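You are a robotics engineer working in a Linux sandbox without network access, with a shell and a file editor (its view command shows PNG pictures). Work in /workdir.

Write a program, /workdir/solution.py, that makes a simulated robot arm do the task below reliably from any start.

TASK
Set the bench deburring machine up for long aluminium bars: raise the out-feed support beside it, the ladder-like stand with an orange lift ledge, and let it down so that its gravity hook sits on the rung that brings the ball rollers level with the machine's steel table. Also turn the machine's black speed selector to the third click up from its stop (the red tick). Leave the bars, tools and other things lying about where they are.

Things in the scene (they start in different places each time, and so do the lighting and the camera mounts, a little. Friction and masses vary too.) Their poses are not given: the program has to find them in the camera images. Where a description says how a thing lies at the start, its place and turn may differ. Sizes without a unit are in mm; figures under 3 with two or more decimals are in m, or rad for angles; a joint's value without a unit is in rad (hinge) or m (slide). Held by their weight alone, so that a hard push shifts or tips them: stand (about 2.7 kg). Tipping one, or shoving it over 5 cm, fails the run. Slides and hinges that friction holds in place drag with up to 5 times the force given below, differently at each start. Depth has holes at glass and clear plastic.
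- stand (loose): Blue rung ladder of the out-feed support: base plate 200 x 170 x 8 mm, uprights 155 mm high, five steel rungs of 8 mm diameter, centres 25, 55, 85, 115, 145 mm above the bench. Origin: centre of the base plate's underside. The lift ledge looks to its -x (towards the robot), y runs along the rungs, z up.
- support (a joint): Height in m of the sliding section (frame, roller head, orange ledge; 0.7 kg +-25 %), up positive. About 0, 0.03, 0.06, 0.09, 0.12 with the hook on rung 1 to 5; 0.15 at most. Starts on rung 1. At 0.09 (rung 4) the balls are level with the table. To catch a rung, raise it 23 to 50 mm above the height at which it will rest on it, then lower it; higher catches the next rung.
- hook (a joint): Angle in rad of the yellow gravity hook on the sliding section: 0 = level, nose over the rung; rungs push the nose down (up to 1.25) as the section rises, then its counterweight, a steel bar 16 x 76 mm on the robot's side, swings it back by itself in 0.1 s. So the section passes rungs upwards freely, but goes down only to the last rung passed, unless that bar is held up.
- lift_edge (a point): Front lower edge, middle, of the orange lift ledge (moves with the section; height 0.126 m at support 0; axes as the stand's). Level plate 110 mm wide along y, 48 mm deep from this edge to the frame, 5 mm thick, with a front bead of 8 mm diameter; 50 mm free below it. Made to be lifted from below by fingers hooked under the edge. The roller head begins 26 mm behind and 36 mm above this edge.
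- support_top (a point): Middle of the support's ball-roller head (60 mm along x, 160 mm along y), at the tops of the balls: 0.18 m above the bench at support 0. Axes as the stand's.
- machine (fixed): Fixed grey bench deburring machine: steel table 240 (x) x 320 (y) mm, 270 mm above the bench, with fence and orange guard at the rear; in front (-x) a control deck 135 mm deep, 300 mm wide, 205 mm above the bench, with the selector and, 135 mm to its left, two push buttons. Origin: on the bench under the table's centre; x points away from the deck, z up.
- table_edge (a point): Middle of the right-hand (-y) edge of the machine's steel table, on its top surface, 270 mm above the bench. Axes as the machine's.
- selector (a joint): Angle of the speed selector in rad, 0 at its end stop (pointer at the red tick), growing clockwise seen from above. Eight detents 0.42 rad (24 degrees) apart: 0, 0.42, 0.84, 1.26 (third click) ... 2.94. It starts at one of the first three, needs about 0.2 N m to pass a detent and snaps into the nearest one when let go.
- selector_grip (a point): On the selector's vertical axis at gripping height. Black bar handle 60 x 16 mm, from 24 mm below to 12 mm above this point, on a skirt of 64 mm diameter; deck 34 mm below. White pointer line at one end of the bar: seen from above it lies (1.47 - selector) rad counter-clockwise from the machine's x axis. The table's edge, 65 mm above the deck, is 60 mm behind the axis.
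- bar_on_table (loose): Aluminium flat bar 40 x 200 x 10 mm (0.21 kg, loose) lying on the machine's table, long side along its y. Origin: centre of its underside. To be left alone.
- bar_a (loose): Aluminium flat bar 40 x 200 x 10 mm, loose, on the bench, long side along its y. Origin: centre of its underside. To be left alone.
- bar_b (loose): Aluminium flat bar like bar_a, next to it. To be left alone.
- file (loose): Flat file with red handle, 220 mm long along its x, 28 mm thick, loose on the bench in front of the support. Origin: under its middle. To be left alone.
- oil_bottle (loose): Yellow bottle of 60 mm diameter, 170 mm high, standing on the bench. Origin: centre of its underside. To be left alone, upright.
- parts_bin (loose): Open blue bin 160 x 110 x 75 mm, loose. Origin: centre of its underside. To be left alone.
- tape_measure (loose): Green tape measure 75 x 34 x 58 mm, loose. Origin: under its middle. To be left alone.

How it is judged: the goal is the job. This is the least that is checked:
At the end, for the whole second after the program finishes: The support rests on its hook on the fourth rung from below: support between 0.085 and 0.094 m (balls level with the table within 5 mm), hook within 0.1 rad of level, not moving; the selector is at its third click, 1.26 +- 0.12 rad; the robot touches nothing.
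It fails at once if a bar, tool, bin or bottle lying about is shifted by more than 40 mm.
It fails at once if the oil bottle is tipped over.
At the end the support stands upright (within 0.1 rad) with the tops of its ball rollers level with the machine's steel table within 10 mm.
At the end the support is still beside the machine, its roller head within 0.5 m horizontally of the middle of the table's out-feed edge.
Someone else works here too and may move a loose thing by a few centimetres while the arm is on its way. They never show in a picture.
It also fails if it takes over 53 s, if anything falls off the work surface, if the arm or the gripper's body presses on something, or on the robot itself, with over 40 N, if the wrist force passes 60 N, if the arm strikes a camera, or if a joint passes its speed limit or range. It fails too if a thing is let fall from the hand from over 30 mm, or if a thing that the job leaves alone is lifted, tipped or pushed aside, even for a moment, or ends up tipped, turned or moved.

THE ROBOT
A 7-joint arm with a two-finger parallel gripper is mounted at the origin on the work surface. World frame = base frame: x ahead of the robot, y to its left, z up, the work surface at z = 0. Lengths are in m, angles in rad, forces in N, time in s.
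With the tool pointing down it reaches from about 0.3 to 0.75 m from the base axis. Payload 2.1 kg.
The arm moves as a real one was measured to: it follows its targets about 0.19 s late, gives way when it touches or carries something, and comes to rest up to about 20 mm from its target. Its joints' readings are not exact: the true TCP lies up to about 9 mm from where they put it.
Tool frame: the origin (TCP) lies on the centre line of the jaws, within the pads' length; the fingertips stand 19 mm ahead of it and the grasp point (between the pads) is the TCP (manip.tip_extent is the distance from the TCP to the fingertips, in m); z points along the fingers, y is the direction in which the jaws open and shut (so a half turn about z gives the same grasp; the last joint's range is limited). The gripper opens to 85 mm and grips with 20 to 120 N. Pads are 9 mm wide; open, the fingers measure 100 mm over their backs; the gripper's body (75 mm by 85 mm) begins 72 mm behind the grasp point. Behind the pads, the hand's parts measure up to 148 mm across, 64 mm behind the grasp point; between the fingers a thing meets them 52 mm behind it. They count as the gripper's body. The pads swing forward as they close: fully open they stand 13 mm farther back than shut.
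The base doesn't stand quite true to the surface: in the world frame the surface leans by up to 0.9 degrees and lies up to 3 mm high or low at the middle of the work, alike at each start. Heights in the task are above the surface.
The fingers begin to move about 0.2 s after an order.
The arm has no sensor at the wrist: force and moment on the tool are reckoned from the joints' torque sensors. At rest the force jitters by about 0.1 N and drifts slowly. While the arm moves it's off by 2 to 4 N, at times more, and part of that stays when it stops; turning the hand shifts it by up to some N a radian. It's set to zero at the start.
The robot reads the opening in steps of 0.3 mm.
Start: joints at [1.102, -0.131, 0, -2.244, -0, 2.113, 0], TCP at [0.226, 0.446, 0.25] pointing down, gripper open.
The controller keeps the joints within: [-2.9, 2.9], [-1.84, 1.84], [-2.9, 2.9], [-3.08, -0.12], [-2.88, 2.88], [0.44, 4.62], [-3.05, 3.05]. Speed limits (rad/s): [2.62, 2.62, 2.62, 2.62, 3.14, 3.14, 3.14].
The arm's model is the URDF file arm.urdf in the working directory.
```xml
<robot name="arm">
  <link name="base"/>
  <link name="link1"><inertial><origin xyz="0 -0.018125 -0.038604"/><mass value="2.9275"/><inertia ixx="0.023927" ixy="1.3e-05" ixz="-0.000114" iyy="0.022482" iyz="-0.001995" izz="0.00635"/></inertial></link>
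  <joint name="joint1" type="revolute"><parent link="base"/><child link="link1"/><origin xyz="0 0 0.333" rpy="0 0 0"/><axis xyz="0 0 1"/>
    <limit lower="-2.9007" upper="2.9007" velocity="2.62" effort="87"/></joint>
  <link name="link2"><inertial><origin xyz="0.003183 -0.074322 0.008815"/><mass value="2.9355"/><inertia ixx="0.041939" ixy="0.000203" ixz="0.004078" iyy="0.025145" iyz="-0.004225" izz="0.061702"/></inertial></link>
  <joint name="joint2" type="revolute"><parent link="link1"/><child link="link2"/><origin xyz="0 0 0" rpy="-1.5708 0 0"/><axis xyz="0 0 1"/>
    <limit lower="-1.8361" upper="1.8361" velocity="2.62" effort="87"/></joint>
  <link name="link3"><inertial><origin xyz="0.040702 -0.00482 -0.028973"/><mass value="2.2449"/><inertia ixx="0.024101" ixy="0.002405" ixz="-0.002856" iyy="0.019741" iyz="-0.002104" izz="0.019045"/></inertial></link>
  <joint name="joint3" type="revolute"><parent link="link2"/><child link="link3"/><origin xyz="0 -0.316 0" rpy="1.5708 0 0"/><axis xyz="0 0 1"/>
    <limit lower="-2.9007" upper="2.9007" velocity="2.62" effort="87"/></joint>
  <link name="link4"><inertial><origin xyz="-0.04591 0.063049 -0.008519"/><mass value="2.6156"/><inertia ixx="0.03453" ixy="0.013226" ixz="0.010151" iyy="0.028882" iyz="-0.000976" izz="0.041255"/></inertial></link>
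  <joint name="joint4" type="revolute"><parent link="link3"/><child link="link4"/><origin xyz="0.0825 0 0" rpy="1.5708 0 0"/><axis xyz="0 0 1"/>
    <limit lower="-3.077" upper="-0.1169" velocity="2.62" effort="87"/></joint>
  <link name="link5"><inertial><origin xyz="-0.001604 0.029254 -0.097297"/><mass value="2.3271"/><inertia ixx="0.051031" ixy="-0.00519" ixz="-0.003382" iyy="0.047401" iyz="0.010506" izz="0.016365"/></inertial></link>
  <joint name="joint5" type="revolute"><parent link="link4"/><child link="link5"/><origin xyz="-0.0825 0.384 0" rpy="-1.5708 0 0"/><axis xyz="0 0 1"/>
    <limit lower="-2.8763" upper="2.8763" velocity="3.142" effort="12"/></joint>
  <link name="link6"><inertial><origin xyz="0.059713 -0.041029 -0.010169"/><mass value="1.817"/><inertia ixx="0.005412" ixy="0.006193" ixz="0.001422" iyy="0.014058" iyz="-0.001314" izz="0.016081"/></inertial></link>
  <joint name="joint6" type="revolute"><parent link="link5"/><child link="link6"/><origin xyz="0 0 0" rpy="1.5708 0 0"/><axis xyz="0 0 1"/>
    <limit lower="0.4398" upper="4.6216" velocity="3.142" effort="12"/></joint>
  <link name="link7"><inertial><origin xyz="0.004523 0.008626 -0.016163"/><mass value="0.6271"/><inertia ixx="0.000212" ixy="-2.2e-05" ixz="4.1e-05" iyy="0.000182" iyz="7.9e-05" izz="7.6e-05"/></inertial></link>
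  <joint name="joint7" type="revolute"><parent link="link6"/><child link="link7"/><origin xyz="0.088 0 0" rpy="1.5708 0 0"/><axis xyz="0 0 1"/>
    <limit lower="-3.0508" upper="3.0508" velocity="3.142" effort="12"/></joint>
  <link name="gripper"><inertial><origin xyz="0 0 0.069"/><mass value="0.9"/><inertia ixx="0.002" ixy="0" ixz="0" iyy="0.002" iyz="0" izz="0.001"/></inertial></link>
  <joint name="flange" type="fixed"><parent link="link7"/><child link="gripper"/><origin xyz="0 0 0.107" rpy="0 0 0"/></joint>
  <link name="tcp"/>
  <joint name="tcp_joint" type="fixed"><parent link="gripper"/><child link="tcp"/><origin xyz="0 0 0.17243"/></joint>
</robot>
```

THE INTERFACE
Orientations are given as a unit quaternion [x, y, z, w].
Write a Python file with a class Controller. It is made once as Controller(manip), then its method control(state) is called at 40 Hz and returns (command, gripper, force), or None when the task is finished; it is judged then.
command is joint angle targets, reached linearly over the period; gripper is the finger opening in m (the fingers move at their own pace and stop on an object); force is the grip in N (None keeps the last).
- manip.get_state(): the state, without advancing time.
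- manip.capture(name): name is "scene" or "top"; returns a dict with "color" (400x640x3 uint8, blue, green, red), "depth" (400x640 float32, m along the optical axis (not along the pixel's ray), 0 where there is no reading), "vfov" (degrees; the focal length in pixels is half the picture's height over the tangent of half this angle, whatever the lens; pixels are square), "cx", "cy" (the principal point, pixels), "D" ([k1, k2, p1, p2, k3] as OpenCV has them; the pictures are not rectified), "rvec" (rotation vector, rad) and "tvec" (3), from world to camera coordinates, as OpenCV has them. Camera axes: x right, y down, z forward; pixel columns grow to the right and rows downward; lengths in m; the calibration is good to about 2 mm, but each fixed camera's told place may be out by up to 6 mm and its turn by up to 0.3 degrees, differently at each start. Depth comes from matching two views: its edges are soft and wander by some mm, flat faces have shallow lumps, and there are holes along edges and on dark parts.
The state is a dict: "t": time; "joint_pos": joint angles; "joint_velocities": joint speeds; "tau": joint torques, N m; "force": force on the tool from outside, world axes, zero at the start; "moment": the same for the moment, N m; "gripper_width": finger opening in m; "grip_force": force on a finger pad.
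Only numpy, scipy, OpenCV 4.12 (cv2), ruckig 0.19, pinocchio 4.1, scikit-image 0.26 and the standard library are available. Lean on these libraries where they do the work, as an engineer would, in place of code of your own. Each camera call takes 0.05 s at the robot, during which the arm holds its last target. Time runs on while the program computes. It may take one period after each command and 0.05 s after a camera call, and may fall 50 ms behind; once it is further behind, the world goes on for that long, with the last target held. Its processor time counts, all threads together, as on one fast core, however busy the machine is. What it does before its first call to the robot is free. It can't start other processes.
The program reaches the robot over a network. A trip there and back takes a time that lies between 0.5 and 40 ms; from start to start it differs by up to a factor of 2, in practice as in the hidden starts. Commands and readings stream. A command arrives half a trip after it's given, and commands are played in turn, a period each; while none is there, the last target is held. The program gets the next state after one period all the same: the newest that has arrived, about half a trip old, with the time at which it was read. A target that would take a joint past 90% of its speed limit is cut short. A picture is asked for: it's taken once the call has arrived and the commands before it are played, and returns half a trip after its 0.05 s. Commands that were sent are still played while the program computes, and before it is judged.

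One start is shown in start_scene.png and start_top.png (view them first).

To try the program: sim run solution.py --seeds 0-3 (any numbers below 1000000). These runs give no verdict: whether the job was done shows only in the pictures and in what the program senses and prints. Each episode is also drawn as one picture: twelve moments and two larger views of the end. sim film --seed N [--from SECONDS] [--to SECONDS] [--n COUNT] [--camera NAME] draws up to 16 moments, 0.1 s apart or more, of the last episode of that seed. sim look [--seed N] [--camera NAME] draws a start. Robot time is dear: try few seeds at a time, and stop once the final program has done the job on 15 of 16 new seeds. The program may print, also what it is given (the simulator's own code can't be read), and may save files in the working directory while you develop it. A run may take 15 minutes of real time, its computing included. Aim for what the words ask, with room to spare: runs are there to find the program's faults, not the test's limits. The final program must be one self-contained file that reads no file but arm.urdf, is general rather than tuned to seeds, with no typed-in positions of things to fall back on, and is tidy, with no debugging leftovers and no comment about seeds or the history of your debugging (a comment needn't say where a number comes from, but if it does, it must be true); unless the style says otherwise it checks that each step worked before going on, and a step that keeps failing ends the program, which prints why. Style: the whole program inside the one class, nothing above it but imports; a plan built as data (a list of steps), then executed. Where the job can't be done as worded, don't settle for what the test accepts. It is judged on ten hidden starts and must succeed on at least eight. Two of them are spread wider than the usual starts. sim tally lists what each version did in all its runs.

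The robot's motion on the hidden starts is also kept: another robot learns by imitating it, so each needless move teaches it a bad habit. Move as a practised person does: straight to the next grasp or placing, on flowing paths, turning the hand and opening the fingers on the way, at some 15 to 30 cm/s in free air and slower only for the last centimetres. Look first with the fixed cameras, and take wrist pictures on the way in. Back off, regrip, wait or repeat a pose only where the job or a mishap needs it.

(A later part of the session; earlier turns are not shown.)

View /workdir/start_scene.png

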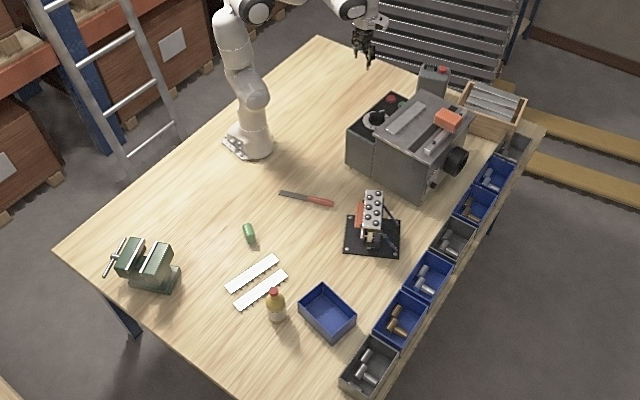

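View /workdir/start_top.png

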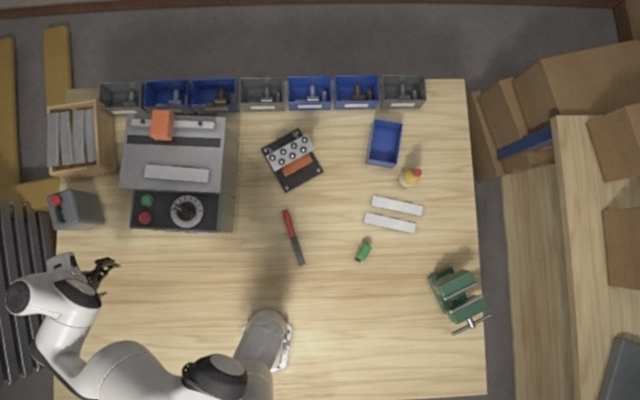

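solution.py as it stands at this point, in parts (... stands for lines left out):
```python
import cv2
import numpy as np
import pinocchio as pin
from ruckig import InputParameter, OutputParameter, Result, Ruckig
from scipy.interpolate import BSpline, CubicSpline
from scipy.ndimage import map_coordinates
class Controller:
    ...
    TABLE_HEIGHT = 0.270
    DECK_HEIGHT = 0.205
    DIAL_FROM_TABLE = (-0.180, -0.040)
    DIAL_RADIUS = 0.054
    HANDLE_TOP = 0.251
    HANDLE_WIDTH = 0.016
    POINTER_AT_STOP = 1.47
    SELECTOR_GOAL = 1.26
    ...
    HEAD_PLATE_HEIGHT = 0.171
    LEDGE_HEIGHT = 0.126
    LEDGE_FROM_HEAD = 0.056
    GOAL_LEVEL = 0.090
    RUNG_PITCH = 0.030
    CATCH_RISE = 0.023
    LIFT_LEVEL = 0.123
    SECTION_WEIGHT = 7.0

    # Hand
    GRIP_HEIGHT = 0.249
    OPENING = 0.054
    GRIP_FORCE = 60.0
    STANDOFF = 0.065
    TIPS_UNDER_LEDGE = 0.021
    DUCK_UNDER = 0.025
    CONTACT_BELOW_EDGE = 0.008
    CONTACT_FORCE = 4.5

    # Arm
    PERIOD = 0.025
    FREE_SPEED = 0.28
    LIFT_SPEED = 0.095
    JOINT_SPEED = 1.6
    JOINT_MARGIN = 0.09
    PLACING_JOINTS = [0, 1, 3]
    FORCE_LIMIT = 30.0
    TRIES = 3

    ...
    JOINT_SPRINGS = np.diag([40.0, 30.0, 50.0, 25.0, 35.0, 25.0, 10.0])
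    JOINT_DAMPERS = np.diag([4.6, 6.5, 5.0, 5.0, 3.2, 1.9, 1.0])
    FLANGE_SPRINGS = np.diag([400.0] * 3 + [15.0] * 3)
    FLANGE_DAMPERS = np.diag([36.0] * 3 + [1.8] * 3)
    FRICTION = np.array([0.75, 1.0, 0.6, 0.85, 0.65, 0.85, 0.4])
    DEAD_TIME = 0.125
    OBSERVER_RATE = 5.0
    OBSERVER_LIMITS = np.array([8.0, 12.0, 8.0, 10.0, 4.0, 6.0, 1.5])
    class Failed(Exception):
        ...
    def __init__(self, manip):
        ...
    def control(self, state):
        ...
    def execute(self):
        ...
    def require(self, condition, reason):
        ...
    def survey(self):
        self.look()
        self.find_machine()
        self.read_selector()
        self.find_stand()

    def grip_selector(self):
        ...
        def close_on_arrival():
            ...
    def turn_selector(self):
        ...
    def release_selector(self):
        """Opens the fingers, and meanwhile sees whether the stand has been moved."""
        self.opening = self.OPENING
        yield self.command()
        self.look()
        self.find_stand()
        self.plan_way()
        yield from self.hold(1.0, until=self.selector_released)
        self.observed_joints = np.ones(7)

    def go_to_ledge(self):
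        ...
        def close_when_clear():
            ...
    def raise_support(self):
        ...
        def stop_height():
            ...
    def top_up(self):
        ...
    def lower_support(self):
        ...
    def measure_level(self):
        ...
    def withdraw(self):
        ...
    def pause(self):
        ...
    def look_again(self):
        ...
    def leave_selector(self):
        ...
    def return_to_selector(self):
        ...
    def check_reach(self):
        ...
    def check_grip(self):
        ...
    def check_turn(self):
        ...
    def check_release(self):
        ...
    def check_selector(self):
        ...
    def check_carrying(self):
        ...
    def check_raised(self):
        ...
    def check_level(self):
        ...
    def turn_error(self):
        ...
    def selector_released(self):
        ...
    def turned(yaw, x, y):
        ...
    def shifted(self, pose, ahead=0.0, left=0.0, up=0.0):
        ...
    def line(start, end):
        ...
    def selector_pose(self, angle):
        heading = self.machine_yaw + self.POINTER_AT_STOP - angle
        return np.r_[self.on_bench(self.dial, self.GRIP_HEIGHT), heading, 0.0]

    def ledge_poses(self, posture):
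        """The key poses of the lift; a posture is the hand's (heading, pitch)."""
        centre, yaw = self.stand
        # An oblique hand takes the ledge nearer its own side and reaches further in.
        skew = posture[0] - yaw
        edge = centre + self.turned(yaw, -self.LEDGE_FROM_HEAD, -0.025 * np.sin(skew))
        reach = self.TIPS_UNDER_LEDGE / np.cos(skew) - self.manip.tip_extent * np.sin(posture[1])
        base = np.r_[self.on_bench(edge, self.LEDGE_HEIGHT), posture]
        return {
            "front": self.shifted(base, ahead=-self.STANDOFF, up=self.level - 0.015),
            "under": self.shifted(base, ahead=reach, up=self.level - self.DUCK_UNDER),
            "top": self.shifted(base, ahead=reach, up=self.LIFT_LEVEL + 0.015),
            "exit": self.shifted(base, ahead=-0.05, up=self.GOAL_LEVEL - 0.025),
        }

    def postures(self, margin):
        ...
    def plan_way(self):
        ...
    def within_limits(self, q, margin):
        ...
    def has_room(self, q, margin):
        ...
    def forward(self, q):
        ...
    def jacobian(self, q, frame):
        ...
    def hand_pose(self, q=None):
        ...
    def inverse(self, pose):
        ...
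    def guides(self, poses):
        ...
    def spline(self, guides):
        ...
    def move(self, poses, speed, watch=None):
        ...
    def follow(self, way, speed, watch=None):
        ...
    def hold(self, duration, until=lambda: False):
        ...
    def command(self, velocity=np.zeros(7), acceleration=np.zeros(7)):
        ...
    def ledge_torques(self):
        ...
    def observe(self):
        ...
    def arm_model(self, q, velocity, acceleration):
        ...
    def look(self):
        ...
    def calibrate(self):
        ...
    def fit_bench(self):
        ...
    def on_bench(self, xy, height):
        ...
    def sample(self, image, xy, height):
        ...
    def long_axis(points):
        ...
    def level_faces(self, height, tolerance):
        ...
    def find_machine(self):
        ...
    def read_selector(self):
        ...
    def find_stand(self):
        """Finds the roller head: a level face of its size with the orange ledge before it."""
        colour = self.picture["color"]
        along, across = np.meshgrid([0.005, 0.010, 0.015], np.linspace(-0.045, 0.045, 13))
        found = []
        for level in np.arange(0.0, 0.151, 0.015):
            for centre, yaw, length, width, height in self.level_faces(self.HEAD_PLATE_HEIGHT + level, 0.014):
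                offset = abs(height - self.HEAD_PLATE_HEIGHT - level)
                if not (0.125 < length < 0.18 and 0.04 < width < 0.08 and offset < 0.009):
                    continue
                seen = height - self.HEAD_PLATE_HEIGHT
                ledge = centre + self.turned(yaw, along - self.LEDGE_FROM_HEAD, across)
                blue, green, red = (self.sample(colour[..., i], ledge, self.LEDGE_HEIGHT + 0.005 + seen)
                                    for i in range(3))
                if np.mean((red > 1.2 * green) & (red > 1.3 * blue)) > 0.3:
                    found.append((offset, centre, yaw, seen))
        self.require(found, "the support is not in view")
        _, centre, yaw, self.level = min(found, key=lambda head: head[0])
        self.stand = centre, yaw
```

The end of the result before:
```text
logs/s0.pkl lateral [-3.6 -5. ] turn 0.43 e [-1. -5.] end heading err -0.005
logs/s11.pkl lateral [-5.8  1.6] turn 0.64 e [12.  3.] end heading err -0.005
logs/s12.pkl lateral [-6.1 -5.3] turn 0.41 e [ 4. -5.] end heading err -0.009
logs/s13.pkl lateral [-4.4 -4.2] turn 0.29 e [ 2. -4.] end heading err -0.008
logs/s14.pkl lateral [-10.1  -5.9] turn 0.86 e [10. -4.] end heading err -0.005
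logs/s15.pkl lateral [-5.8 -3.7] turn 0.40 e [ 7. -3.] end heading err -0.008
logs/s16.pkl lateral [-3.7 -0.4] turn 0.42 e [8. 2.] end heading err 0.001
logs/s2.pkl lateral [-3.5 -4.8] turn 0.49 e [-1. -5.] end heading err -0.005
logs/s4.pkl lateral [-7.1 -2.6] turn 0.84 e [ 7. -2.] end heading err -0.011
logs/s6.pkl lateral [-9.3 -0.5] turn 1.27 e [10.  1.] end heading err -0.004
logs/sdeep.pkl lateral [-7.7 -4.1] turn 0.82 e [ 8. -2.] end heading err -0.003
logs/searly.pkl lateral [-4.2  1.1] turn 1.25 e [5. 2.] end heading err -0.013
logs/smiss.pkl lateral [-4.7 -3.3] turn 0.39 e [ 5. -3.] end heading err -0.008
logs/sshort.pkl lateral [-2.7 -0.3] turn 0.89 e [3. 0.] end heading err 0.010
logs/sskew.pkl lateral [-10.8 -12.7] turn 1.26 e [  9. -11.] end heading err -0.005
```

```bash
cd /workdir; python3 - <<'E'
s=open('solution.py').read()
def rep(a,b,n=1):
    global s
    assert s.count(a)>=1,a
    s=s.replace(a,b)
rep('-0.025 * np.sin(skew)','-0.05 * np.sin(skew)')
rep('reach = self.TIPS_UNDER_LEDGE / np.cos(skew) - self.manip.tip_extent * np.sin(posture[1])','reach = self.REACH_UNDER / np.cos(skew)')
rep('TIPS_UNDER_LEDGE = 0.021','REACH_UNDER = 0.008'); rep('DUCK_UNDER = 0.025','DUCK_UNDER = 0.027'); rep('CONTACT_BELOW_EDGE = 0.008','CONTACT_BELOW_EDGE = 0.011')
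rep('''    GRIP_HEIGHT''','''    HAND_EYE_OFFSET = (0.005, -0.002)  # mean give of the arm as the fingers centre on the handle
    GRIP_HEIGHT''')
rep('''        self.find_machine()
''','''        self.find_machine()
        self.grip_place = self.dial + self.HAND_EYE_OFFSET
''')
rep('self.on_bench(self.dial, self.GRIP_HEIGHT)','self.on_bench(self.grip_place, self.GRIP_HEIGHT)')
rep('''        """Opens the fingers, and meanwhile sees whether the stand has been moved."""
''','''        """Opens the fingers where the handle has drawn them, so that the arm does not
        spring back, and meanwhile sees whether the stand has been moved."""
        self.grip_place = self.hand_pose()[:2]
        self.reference = self.guides([self.selector_pose(self.SELECTOR_GOAL)])[0, :7]
''')
rep('''                if not (0.125 < length < 0.18 and 0.04 < width < 0.08 and offset < 0.009):
''','''                fits = 0.125 < length < 0.18 and 0.04 < width < 0.08 and offset < 0.009
                if not fits or np.hypot(*centre) > self.WORK_RADIUS:
''')
rep('< 0.85)]','< self.WORK_RADIUS)]')
rep('''    PERIOD = 0.025
''','''    PERIOD = 0.025
    WORK_RADIUS = 0.9
''')
open('solution.py','w').write(s)
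E
cat solution.py
```

```text
import cv2
import numpy as np
import pinocchio as pin
from ruckig import InputParameter, OutputParameter, Result, Ruckig
from scipy.interpolate import BSpline, CubicSpline
from scipy.ndimage import map_coordinates


class Controller:
    """Turns the deburring machine's selector to its third click, then lifts the
    out-feed support by its ledge and lets it down on the fourth rung.

    A hand pose is (x, y, z, heading, pitch): pitch 0 points the fingers down, a
    positive pitch swings them up towards the heading; the jaws stay level.
    Heights of things are above the bench. Units are m, rad, N and s.
    """

    # Machine
    TABLE_HEIGHT = 0.270
    DECK_HEIGHT = 0.205
    DIAL_FROM_TABLE = (-0.180, -0.040)
    DIAL_RADIUS = 0.054
    HANDLE_TOP = 0.251
    HANDLE_WIDTH = 0.016
    POINTER_AT_STOP = 1.47
    SELECTOR_GOAL = 1.26

    # Support; a "level" is the height of its sliding section over the first rung
    HEAD_PLATE_HEIGHT = 0.171
    LEDGE_HEIGHT = 0.126
    LEDGE_FROM_HEAD = 0.056
    GOAL_LEVEL = 0.090
    RUNG_PITCH = 0.030
    CATCH_RISE = 0.023
    LIFT_LEVEL = 0.123
    SECTION_WEIGHT = 7.0

    # Hand
    HAND_EYE_OFFSET = (0.005, -0.002)  # mean give of the arm as the fingers centre on the handle
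    GRIP_HEIGHT = 0.249
    OPENING = 0.054
    GRIP_FORCE = 60.0
    STANDOFF = 0.065
    REACH_UNDER = 0.008
    DUCK_UNDER = 0.027
    CONTACT_BELOW_EDGE = 0.011
    CONTACT_FORCE = 4.5

    # Arm
    PERIOD = 0.025
    WORK_RADIUS = 0.9
    FREE_SPEED = 0.28
    LIFT_SPEED = 0.095
    JOINT_SPEED = 1.6
    JOINT_MARGIN = 0.09
    PLACING_JOINTS = [0, 1, 3]
    FORCE_LIMIT = 30.0
    TRIES = 3

    # How the arm follows its targets: springs and dampers in the joints and at the
    # flange, dry friction and a dead time, checked against recorded motion
    JOINT_SPRINGS = np.diag([40.0, 30.0, 50.0, 25.0, 35.0, 25.0, 10.0])
    JOINT_DAMPERS = np.diag([4.6, 6.5, 5.0, 5.0, 3.2, 1.9, 1.0])
    FLANGE_SPRINGS = np.diag([400.0] * 3 + [15.0] * 3)
    FLANGE_DAMPERS = np.diag([36.0] * 3 + [1.8] * 3)
    FRICTION = np.array([0.75, 1.0, 0.6, 0.85, 0.65, 0.85, 0.4])
    DEAD_TIME = 0.125
    OBSERVER_RATE = 5.0
    OBSERVER_LIMITS = np.array([8.0, 12.0, 8.0, 10.0, 4.0, 6.0, 1.5])

    class Failed(Exception):
        """A step did not work; the text says why."""

    def __init__(self, manip):
        self.manip = manip
        self.model = pin.buildModelFromUrdf("arm.urdf")
        self.model.gravity = pin.Motion.Zero()  # the arm carries its own weight
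        self.data = self.model.createData()
        self.tcp_frame = self.model.getFrameId("tcp")
        self.flange_frame = self.model.getFrameId("gripper")
        self.state = manip.get_state()
        self.reference = np.array(self.state["joint_pos"])
        self.friction = np.zeros(7)
        self.disturbance = np.zeros(7)
        self.observed_joints = np.ones(7)
        self.history = [np.r_[self.state["t"], self.reference, self.friction]]
        self.previous_state = self.state
        self.opening = self.state["gripper_width"]
        self.rays = self.bench = self.posture = self.bearing_point = None

        # name, action, check, what to do if it fails, step to go on with after that
        self.plan = [
            ("survey", self.survey, self.plan_way, self.pause, "survey"),
            ("grip selector", self.grip_selector, self.check_grip, self.leave_selector, "survey"),
            ("turn selector", self.turn_selector, self.check_turn, self.leave_selector, "survey"),
            ("release selector", self.release_selector, self.check_release, self.pause, "release selector"),
            ("go to ledge", self.go_to_ledge, self.check_selector, self.return_to_selector, "survey"),
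            ("aim at ledge", self.find_stand, self.check_reach, self.look_again, "aim at ledge"),
            ("raise support", self.raise_support, self.check_carrying, self.withdraw, "aim at ledge"),
            ("top up", self.top_up, self.check_raised, self.lower_support, "aim at ledge"),
            ("lower support", self.lower_support, self.check_level, self.look_again, "aim at ledge"),
        ]
        self.commands = self.execute()

    def control(self, state):
        self.previous_state, self.state = self.state, state
        return next(self.commands, None)

    def execute(self):
        """Runs the plan. Actions yield commands, if they move at all; checks raise Failed."""
        names = [step[0] for step in self.plan]
        failures = dict.fromkeys(names, 0)
        index = 0
        try:
            while index < len(self.plan):
                name, action, check, recovery, resume = self.plan[index]
                try:
                    yield from action() or ()
                    check()
                    index += 1
                except self.Failed as reason:
                    print(f"{name}: {reason}")
                    failures[name] += 1
                    yield from recovery()
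                    self.require(failures[name] < self.TRIES, f"'{name}' failed {self.TRIES} times")
                    index = names.index(resume)
        except self.Failed as reason:
            print(f"Giving up: {reason}.")
        else:
            print(f"Done: selector at {self.selector:.2f} rad, support at {self.level * 1000:.0f} mm.")

    def require(self, condition, reason):
        if not condition:
            raise self.Failed(reason)

    # ------------------------------------------------------------------ steps

    def survey(self):
        self.look()
        self.find_machine()
        self.grip_place = self.dial + self.HAND_EYE_OFFSET
        self.read_selector()
        self.find_stand()

    def grip_selector(self):
        here, grip = self.hand_pose(self.reference), self.selector_pose(max(self.selector, 0.0))
        over = self.shifted(grip, up=0.08)
        rise = np.r_[0.75 * here[:2] + 0.25 * over[:2], over[2], here[3:]]

        def close_on_arrival():
            if np.linalg.norm(self.hand_pose(self.reference)[:3] - grip[:3]) < 0.004:
                self.opening = 0.0

        self.opening = self.OPENING
        yield from self.move([rise, over, self.shifted(grip, up=0.04), grip], self.FREE_SPEED,
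                             watch=close_on_arrival)
        yield from self.hold(self.DEAD_TIME)
        # The handle now places the hand: only the last joint goes on being corrected.
        self.observed_joints = np.eye(7)[6]
        yield from self.hold(1.0, until=lambda: self.state["grip_force"] > 0.3 * self.GRIP_FORCE)

    def turn_selector(self):
        yield from self.move([self.selector_pose(self.SELECTOR_GOAL)], self.FREE_SPEED)
        yield from self.hold(0.8, until=lambda: self.turn_error() < 0.06)

    def release_selector(self):
        """Opens the fingers where the handle has drawn them, so that the arm does not
        spring back, and meanwhile sees whether the stand has been moved."""
        self.grip_place = self.hand_pose()[:2]
        self.reference = self.guides([self.selector_pose(self.SELECTOR_GOAL)])[0, :7]
        self.opening = self.OPENING
        yield self.command()
        self.look()
        self.find_stand()
        self.plan_way()
        yield from self.hold(1.0, until=self.selector_released)
        self.observed_joints = np.ones(7)

    def go_to_ledge(self):
        clear = self.selector_pose(self.SELECTOR_GOAL)[2] + 0.03

        def close_when_clear():
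            if self.hand_pose()[2] > clear:
                self.opening = 0.0

        yield from self.follow(self.way, self.FREE_SPEED, watch=close_when_clear)
        self.look()

    def raise_support(self):
        """Slides the shut fingers under the ledge and lifts, measuring the stroke from
        the height at which they take up the load."""
        poses = self.ledge_poses(self.posture)
        under, top = poses["under"], poses["top"]
        self.bearing_point = self.shifted(under, up=self.DUCK_UNDER - self.CONTACT_BELOW_EDGE)[:3]
        stroke = self.LIFT_LEVEL - self.level
        contact_height = None
        loads = []

        def stop_height():
            nonlocal contact_height
            offset = self.hand_pose()[:3] - under[:3]
            loads.append(-self.state["force"][2])
            climbing = np.hypot(*offset[:2]) < 0.01 and offset[2] < self.DUCK_UNDER + 0.015
            if contact_height is None and climbing and loads[-1] - np.median(loads) > self.CONTACT_FORCE:
                contact_height = under[2] + offset[2]
            return (contact_height or self.bearing_point[2]) + stroke

        way_in = self.line(self.shifted(under, ahead=-0.045), under)[:-1]
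        yield from self.move(way_in + self.line(under, top), self.LIFT_SPEED, watch=stop_height)
        self.measure_level()

    def top_up(self):
        """Lifts a little more if the camera finds the hook not safely past its rung."""
        if self.level < self.GOAL_LEVEL + self.CATCH_RISE + 0.004:
            higher = self.shifted(self.hand_pose(self.reference), up=self.LIFT_LEVEL - self.level)
            yield from self.move([higher], self.LIFT_SPEED)
            self.measure_level()

    def lower_support(self):
        """Lets the section down onto the last rung passed and draws the fingers out."""
        rung_level = (self.level - self.CATCH_RISE) // self.RUNG_PITCH * self.RUNG_PITCH
        rest = self.shifted(self.hand_pose(self.reference), up=rung_level - self.level)
        self.bearing_point = rest[:3]
        free = self.shifted(rest, up=-0.016)
        way_out = [self.shifted(free, ahead=-0.01), self.shifted(free, ahead=-0.055)]
        yield from self.move([rest, free, *way_out], 0.85 * self.LIFT_SPEED)
        self.measure_level()

    def measure_level(self):
        self.look()
        self.find_stand()

    # ------------------------------------------------------------- recoveries

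    def withdraw(self):
        """Draws the fingers straight back from the ledge."""
        self.bearing_point = None
        yield from self.move([self.shifted(self.hand_pose(self.reference), ahead=-0.055)], self.LIFT_SPEED)
        yield from self.look_again()

    def pause(self):
        yield from self.hold(0.3)

    def look_again(self):
        yield from self.pause()
        self.look()

    def leave_selector(self):
        """Lets go and moves aside, so that the top camera sees the dial again."""
        self.opening = self.OPENING
        yield from self.hold(1.0, until=self.selector_released)
        self.observed_joints = np.ones(7)
        over = self.shifted(self.hand_pose(self.reference), up=0.08)
        aside = np.r_[self.dial + self.turned(self.machine_yaw, -0.12, 0.17), over[2:]]
        yield from self.move([over, over, aside], self.FREE_SPEED)
        yield from self.pause()

    def return_to_selector(self):
        path, places = self.way
        reached = np.argmin(np.linalg.norm(path - self.reference, axis=1))
        summit = min(np.argmax(places[:, 2]), max(reached - 1, 0))
        self.opening = self.OPENING
        yield from self.follow((path[summit:reached + 1][::-1], places[summit:reached + 1][::-1]), self.FREE_SPEED)
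        yield from self.leave_selector()

    # ----------------------------------------------------------------- checks

    def check_reach(self):
        self.require(self.level < self.GOAL_LEVEL + self.RUNG_PITCH / 2,
                     "the support is above the fourth rung, and lifting cannot bring it down")
        self.posture = next(self.postures(self.JOINT_MARGIN / 2), None)
        self.require(self.posture is not None, "the ledge is out of reach")

    def check_grip(self):
        width = self.state["gripper_width"]
        self.require(abs(width - self.HANDLE_WIDTH) < 0.008,
                     f"the fingers closed to {width * 1000:.0f} mm, not on the handle")

    def check_turn(self):
        self.check_grip()
        self.require(self.turn_error() < 0.15, "the selector did not turn far enough")

    def check_release(self):
        self.require(self.selector_released(), "the fingers did not open")

    def check_selector(self):
        self.read_selector()
        self.require(abs(self.selector - self.SELECTOR_GOAL) < 0.2,
                     f"the selector is at {self.selector:.2f} rad")

    def check_carrying(self):
        self.require(self.level > self.LIFT_LEVEL - 0.028,
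                     f"the support is not on the fingers, it stands at {self.level * 1000:.0f} mm")

    def check_raised(self):
        self.require(self.level > self.GOAL_LEVEL + self.CATCH_RISE,
                     f"the support rose to only {self.level * 1000:.0f} mm")

    def check_level(self):
        self.require(abs(self.level - self.GOAL_LEVEL) < 0.01,
                     f"the support rests at {self.level * 1000:.0f} mm")

    def turn_error(self):
        return abs(self.hand_pose()[3] - self.selector_pose(self.SELECTOR_GOAL)[3])

    def selector_released(self):
        return self.state["gripper_width"] > self.HANDLE_WIDTH + 0.01

    # ------------------------------------------------------------- hand poses

    @staticmethod
    def turned(yaw, x, y):
        c, s = np.cos(yaw), np.sin(yaw)
        return np.stack([c * x - s * y, s * x + c * y], axis=-1)

    def shifted(self, pose, ahead=0.0, left=0.0, up=0.0):
        return pose + np.r_[self.turned(pose[3], ahead, left), up, 0.0, 0.0]

    @staticmethod
    def line(start, end):
        """Poses close enough together to keep a move through them straight."""
        count = int(np.linalg.norm(end[:3] - start[:3]) / 0.02) + 2
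        return list(np.linspace(start, end, count))

    def selector_pose(self, angle):
        heading = self.machine_yaw + self.POINTER_AT_STOP - angle
        return np.r_[self.on_bench(self.grip_place, self.GRIP_HEIGHT), heading, 0.0]

    def ledge_poses(self, posture):
        """The key poses of the lift; a posture is the hand's (heading, pitch)."""
        centre, yaw = self.stand
        # An oblique hand takes the ledge nearer its own side and reaches further in.
        skew = posture[0] - yaw
        edge = centre + self.turned(yaw, -self.LEDGE_FROM_HEAD, -0.05 * np.sin(skew))
        reach = self.REACH_UNDER / np.cos(skew)
        base = np.r_[self.on_bench(edge, self.LEDGE_HEIGHT), posture]
        return {
            "front": self.shifted(base, ahead=-self.STANDOFF, up=self.level - 0.015),
            "under": self.shifted(base, ahead=reach, up=self.level - self.DUCK_UNDER),
            "top": self.shifted(base, ahead=reach, up=self.LIFT_LEVEL + 0.015),
            "exit": self.shifted(base, ahead=-0.05, up=self.GOAL_LEVEL - 0.025),
        }

    def postures(self, margin):
        """Yields the postures that leave the arm room at the ledge: the flattest and squarest
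        first or, once one is in use, the nearest to that."""
        yaw = self.stand[1]
        choices = [np.radians([skew, pitch]) + [yaw, 0]
                   for pitch in (62, 56, 50) for skew in range(-50, 51, 5)]
        if self.posture is None:
< truncated lines 351-417 >
...= [0, 1, 3, 4, 5, 6]
        for _ in range(25):
            frame = self.forward(q)
            error = np.r_[pose[:3] - frame.translation, pin.log3(axes @ frame.rotation.T)]
            if np.abs(error).max() < 1e-4:
                return q
            jacobian = self.jacobian(q, self.tcp_frame)[:, free]
            step = np.linalg.solve(jacobian.T @ jacobian + 1e-6 * np.eye(6), jacobian.T @ error)
            q[free] += step / max(1.0, np.abs(step).max() / 0.4)
        return None

    def guides(self, poses):
        """One row of joint angles and TCP place for each pose."""
        joints = [self.inverse(pose) for pose in poses]
        self.require(all(q is not None for q in joints), "a pose on the way is out of reach")
        return np.c_[joints, np.array(poses)[:, :3]]

    def spline(self, guides):
        """Joint angles and TCP places along a smooth path from the first guide to the last.

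        The hand's turn is blended in joint space, which takes it safely past the wrist's
        singularity; each sample is then pulled onto the spline of the guides' places.
        """
        degree = min(3, len(guides) - 1)
        knots = np.r_[np.zeros(degree), np.linspace(0, 1, len(guides) - degree + 1), np.ones(degree)]
        samples = BSpline(knots, guides, degree)(np.linspace(0, 1, 120))
        path, places = samples[:, :7].copy(), samples[:, 7:]
        pull = np.zeros(7)
        for q, place in zip(path, places):
            for _ in range(3):
                error = place - self.forward(q + pull).translation
                jacobian = self.jacobian(q + pull, self.tcp_frame)[:3, self.PLACING_JOINTS]
                pull[self.PLACING_JOINTS] += np.linalg.solve(jacobian, error)
            q += pull
        return path, places

    def move(self, poses, speed, watch=None):
        start = np.r_[self.reference, self.hand_pose(self.reference)[:3]]
        yield from self.follow(self.spline(np.vstack([start, self.guides(poses)])), speed, watch)

    def follow(self, way, speed, watch=None):
        """Travels along a spline, slowing for its last centimetres. watch is called each
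        period; if it returns a height, the move ends where its final climb gets there."""
        path, places = way
        lengths = np.linalg.norm(np.diff(places, axis=0), axis=1)
        speeds = np.minimum(speed, 0.08 + 3.5 * np.cumsum(lengths[::-1])[::-1])
        paces = np.c_[lengths / speeds, np.diff(path, axis=0) / self.JOINT_SPEED]
        progress = np.r_[0.0, np.cumsum(np.linalg.norm(paces, ord=4, axis=1) + 1e-6)]
        curve = CubicSpline(progress, path)
        lowest = np.argmin(places[:, 2])

        timing, wanted, now = Ruckig(1, self.PERIOD), InputParameter(1), OutputParameter(1)
        wanted.max_velocity, wanted.max_acceleration, wanted.max_jerk = [1.0], [2.8], [14.0]
        wanted.target_position = [progress[-1]]
        rest_force = np.array(self.state["force"])
        result = Result.Working
        while result == Result.Working:
            height = watch() if watch else None
            if height is not None:
                wanted.target_position = [np.interp(height, places[lowest:, 2], progress[lowest:])]
            result = timing.update(wanted, now)
            now.pass_to_input(wanted)
            done, rate, gain = now.new_position[0], now.new_velocity[0], now.new_acceleration[0]
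            self.reference = curve(done)
            yield self.command(curve(done, 1) * rate, curve(done, 2) * rate ** 2 + curve(done, 1) * gain)
            self.require(np.linalg.norm(self.state["force"] - rest_force) < self.FORCE_LIMIT,
                         "the hand ran into something")

    def hold(self, duration, until=lambda: False):
        for _ in range(round(duration / self.PERIOD)):
            if until():
                return
            yield self.command()

    def command(self, velocity=np.zeros(7), acceleration=np.zeros(7)):
        """The target whose pull keeps the soft arm on the reference against its inertia,
        damping and friction, and against the observed load."""
        self.observe()
        sliding = np.minimum(np.abs(velocity) * self.PERIOD / 0.003, 0.5)
        self.friction += sliding * (self.FRICTION * np.sign(velocity) - self.friction)
        stiffness, effort = self.arm_model(self.reference, velocity, acceleration)
        expected = self.friction + self.ledge_torques()
        target = self.reference + np.linalg.solve(stiffness, effort + expected + self.disturbance)
        target = np.clip(target, self.model.lowerPositionLimit + 0.02, self.model.upperPositionLimit - 0.02)
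        self.history = self.history[-12:] + [np.r_[self.state["t"], target, expected]]
        return target, self.opening, self.GRIP_FORCE

    def ledge_torques(self):
        """The torques that carry the sliding section while the reference is above bearing_point."""
        if self.bearing_point is None:
            return np.zeros(7)
        x, y, z = self.forward(self.reference).translation - self.bearing_point
        share = np.clip(0.5 + z / 0.012, 0, 1) * (np.hypot(x, y) < 0.02)
        return share * self.SECTION_WEIGHT * self.jacobian(self.reference, self.tcp_frame)[2]

    def observe(self):
        """Tracks the joint torques that the arm's model leaves unexplained."""
        state, previous = self.state, self.previous_state
        q, velocity = state["joint_pos"], state["joint_velocities"]
        acceleration = (velocity - previous["joint_velocities"]) / max(state["t"] - previous["t"], self.PERIOD)
        times, *columns = np.transpose(self.history)
        target, expected = np.split(np.array([np.interp(state["t"] - self.DEAD_TIME, times, column)
                                              for column in columns]), 2)
        stiffness, effort = self.arm_model(q, velocity, acceleration)
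        surprise = stiffness @ (target - q) - effort - expected - self.disturbance
        self.disturbance = np.clip(
            self.disturbance + self.OBSERVER_RATE * self.PERIOD * self.observed_joints * surprise,
            -self.OBSERVER_LIMITS, self.OBSERVER_LIMITS)

    def arm_model(self, q, velocity, acceleration):
        """The arm's stiffness matrix, and the torques that a motion takes besides friction."""
        jacobian = self.jacobian(q, self.flange_frame)
        stiffness = self.JOINT_SPRINGS + jacobian.T @ self.FLANGE_SPRINGS @ jacobian
        damping = self.JOINT_DAMPERS + jacobian.T @ self.FLANGE_DAMPERS @ jacobian
        return stiffness, damping @ velocity + pin.rnea(self.model, self.data, q, velocity, acceleration)

    # ------------------------------------------------------------- perception

    def look(self):
        """Takes a top picture and works out each pixel's place and height."""
        self.picture = self.manip.capture("top")
        if self.rays is None:
            self.calibrate()
        depth = self.picture["depth"]
        self.cloud = self.rays * depth[..., None] + self.camera_place
        if self.bench is None:
            self.fit_bench()
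        heights = self.cloud @ np.float32([-self.bench[0], -self.bench[1], 1.0]) - self.bench[2]
        self.heights = np.where(depth > 0, heights, np.nan)
        self.grey = cv2.cvtColor(self.picture["color"], cv2.COLOR_BGR2GRAY)

    def calibrate(self):
        picture = self.picture
        rows, columns = picture["depth"].shape
        focal = rows / 2 / np.tan(np.radians(picture["vfov"]) / 2)
        self.lens = np.array([[focal, 0, picture["cx"]], [0, focal, picture["cy"]], [0, 0, 1]])
        pixels = np.dstack(np.meshgrid(np.arange(columns), np.arange(rows))).astype(np.float32)
        flat = cv2.undistortPoints(pixels.reshape(-1, 1, 2), self.lens, picture["D"])
        axes = cv2.Rodrigues(picture["rvec"])[0]
        rays = np.dstack([flat.reshape(rows, columns, 2), np.ones((rows, columns))]) @ axes
        self.rays = rays.astype(np.float32)
        self.camera_place = (-axes.T @ picture["tvec"]).astype(np.float32)

    def fit_bench(self):
        """Fits the plane z = a x + b y + c to the bench within the arm's reach."""
        points = self.cloud[::4, ::4].reshape(-1, 3)
        points = points[(np.abs(points[:, 2]) < 0.03) & (np.hypot(*points[:, :2].T) < self.WORK_RADIUS)]
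        self.require(len(points) > 500, "the bench is not in view")
        terms = np.c_[points[:, :2], np.ones(len(points))]
        near = np.ones(len(points), bool)
        for tolerance in (0.012, 0.006, 0.004, 0.004):
            self.bench = np.linalg.lstsq(terms[near], points[near, 2], rcond=None)[0]
            near = np.abs(terms @ self.bench - points[:, 2]) < tolerance

    def on_bench(self, xy, height):
        z = xy @ self.bench[:2] + self.bench[2] + height
        return np.concatenate([xy, np.asarray(z)[..., None]], axis=-1)

    def sample(self, image, xy, height):
        """An image's values where it shows the places xy at a height."""
        points = self.on_bench(np.asarray(xy, float), height)
        pixels = cv2.projectPoints(points.reshape(-1, 3), self.picture["rvec"], self.picture["tvec"],
                                   self.lens, self.picture["D"])[0].reshape(-1, 2)
        values = map_coordinates(image, pixels.T[::-1], output=float, order=1, mode="nearest")
        return values.reshape(points.shape[:-1])

    @staticmethod
    def long_axis(points):
        x, y = np.linalg.eigh(np.cov(points.T))[1][:, -1]
        return np.arctan2(y, x)

    def level_faces(self, height, tolerance):
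        """Yields (centre, yaw, length, width, height) of each patch at about a height. The
        yaw is that of the short side, taken away from the robot."""
        mask = (np.abs(self.heights - height) < tolerance).astype(np.uint8)
        mask = cv2.morphologyEx(mask, cv2.MORPH_OPEN, np.ones((3, 3), np.uint8))
        count, labels, stats, _ = cv2.connectedComponentsWithStats(mask)
        for label in range(1, count):
            left, top, columns, rows, area = stats[label]
            if area < 250:
                continue
            box = np.s_[top:top + rows, left:left + columns]
            inside = labels[box] == label
            points = self.cloud[box][inside][:, :2]
            centre, (width, length), angle = cv2.minAreaRect(points * 1000)
            if width > length:
                width, length, angle = length, width, angle + 90
            yaw = np.radians((angle + 90) % 180 - 90)
            if length > 2 * width:  # ragged depth edges turn a slim patch's box more than its axis
                yaw = self.long_axis(points) % np.pi - np.pi / 2
            yield (np.array(centre) / 1000, yaw, length / 1000, width / 1000,
                   np.median(self.heights[box][inside]))

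    def find_machine(self):
        """Finds the steel table by its height and size, then the dial's white rim."""
        tables = [(abs(length - 0.32) + abs(width - 0.24), centre, yaw) for centre, yaw, length, width, _
                  in self.level_faces(self.TABLE_HEIGHT + 0.004, 0.012)]
        self.require(tables and min(t[0] for t in tables) < 0.07, "the machine's table is not in view")
        _, centre, yaw = min(tables, key=lambda table: table[0])
        shade = np.log(self.grey + np.float32(10))

        # The deck's long edges are sharpest when averaged along their true direction.
        ahead, left = np.meshgrid(np.arange(-0.275, -0.10, 0.002), np.linspace(-0.13, 0.13, 20))
        yaws = yaw + np.linspace(-0.08, 0.08, 21)
        strips = self.sample(shade, [centre + self.turned(y, ahead, left) for y in yaws], self.DECK_HEIGHT)
        self.machine_yaw = yaws[np.argmax(np.square(np.diff(strips.mean(axis=1))).sum(axis=1))]

        guess = centre + self.turned(self.machine_yaw, *self.DIAL_FROM_TABLE)
        span = np.arange(-80, 81) / 1000
        grid = np.dstack(np.meshgrid(span, span))
        deck = self.sample(shade, guess + grid, self.DECK_HEIGHT).astype(np.float32)
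        beyond = np.linalg.norm(grid[20:-20, 20:-20], axis=2) - self.DIAL_RADIUS
        rim = (-beyond * np.exp(-(beyond / 0.003) ** 2)).astype(np.float32)
        score = cv2.matchTemplate(deck, rim - rim.mean(), cv2.TM_CCORR)
        column, row = cv2.minMaxLoc(score)[3]
        self.require(0 < row < 40 and 0 < column < 40, "the selector's dial is not in view")
        self.dial = guess + grid[60 + row, 60 + column]

    def read_selector(self):
        """Reads the selector's angle from the handle's ridge in depth, refined by any bright
        line along it: the pointer at one end or, under glare, the handle's top at both."""
        span = np.arange(-0.04, 0.041, 0.002)
        grid = np.dstack(np.meshgrid(span, span))
        heights = self.sample(self.heights, self.dial + grid, self.HANDLE_TOP)
        ridge = grid[np.abs(heights - self.HANDLE_TOP) < 0.018]
        self.require(50 < len(ridge) < 600, "the selector's handle is not in view")
        coarse = self.long_axis(ridge)

        along, across = np.meshgrid(np.linspace(0.010, 0.026, 9), [-0.005, 0.0, 0.005])
        turns = np.linspace(-0.36, 0.36, 25)
        lines = []
        for end in (coarse, coarse + np.pi):
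            places = [self.dial + self.turned(end + turn, along, across) for turn in turns]
            right, middle, left = self.sample(self.grey, places, self.HANDLE_TOP).transpose(1, 0, 2)
            contrast = (middle - np.maximum(left, right)).mean(axis=1)
            if contrast.max() > 15:
                lines.append(np.average(turns, weights=np.maximum(contrast - 0.7 * contrast.max(), 0)))
        direction = coarse + (np.mean(lines) if lines else 0.0)
        self.selector = (self.machine_yaw + self.POINTER_AT_STOP - direction + 0.25) % np.pi - 0.25

    def find_stand(self):
        """Finds the roller head: a level face of its size with the orange ledge before it."""
        colour = self.picture["color"]
        along, across = np.meshgrid([0.005, 0.010, 0.015], np.linspace(-0.045, 0.045, 13))
        found = []
        for level in np.arange(0.0, 0.151, 0.015):
            for centre, yaw, length, width, height in self.level_faces(self.HEAD_PLATE_HEIGHT + level, 0.014):
                offset = abs(height - self.HEAD_PLATE_HEIGHT - level)
                fits = 0.125 < length < 0.18 and 0.04 < width < 0.08 and offset < 0.009
                if not fits or np.hypot(*centre) > self.WORK_RADIUS:
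                    continue
                seen = height - self.HEAD_PLATE_HEIGHT
                ledge = centre + self.turned(yaw, along - self.LEDGE_FROM_HEAD, across)
                blue, green, red = (self.sample(colour[..., i], ledge, self.LEDGE_HEIGHT + 0.005 + seen)
                                    for i in range(3))
                if np.mean((red > 1.2 * green) & (red > 1.3 * blue)) > 0.3:
                    found.append((offset, centre, yaw, seen))
        self.require(found, "the support is not in view")
        _, centre, yaw, self.level = min(found, key=lambda head: head[0])
        self.stand = centre, yaw
```

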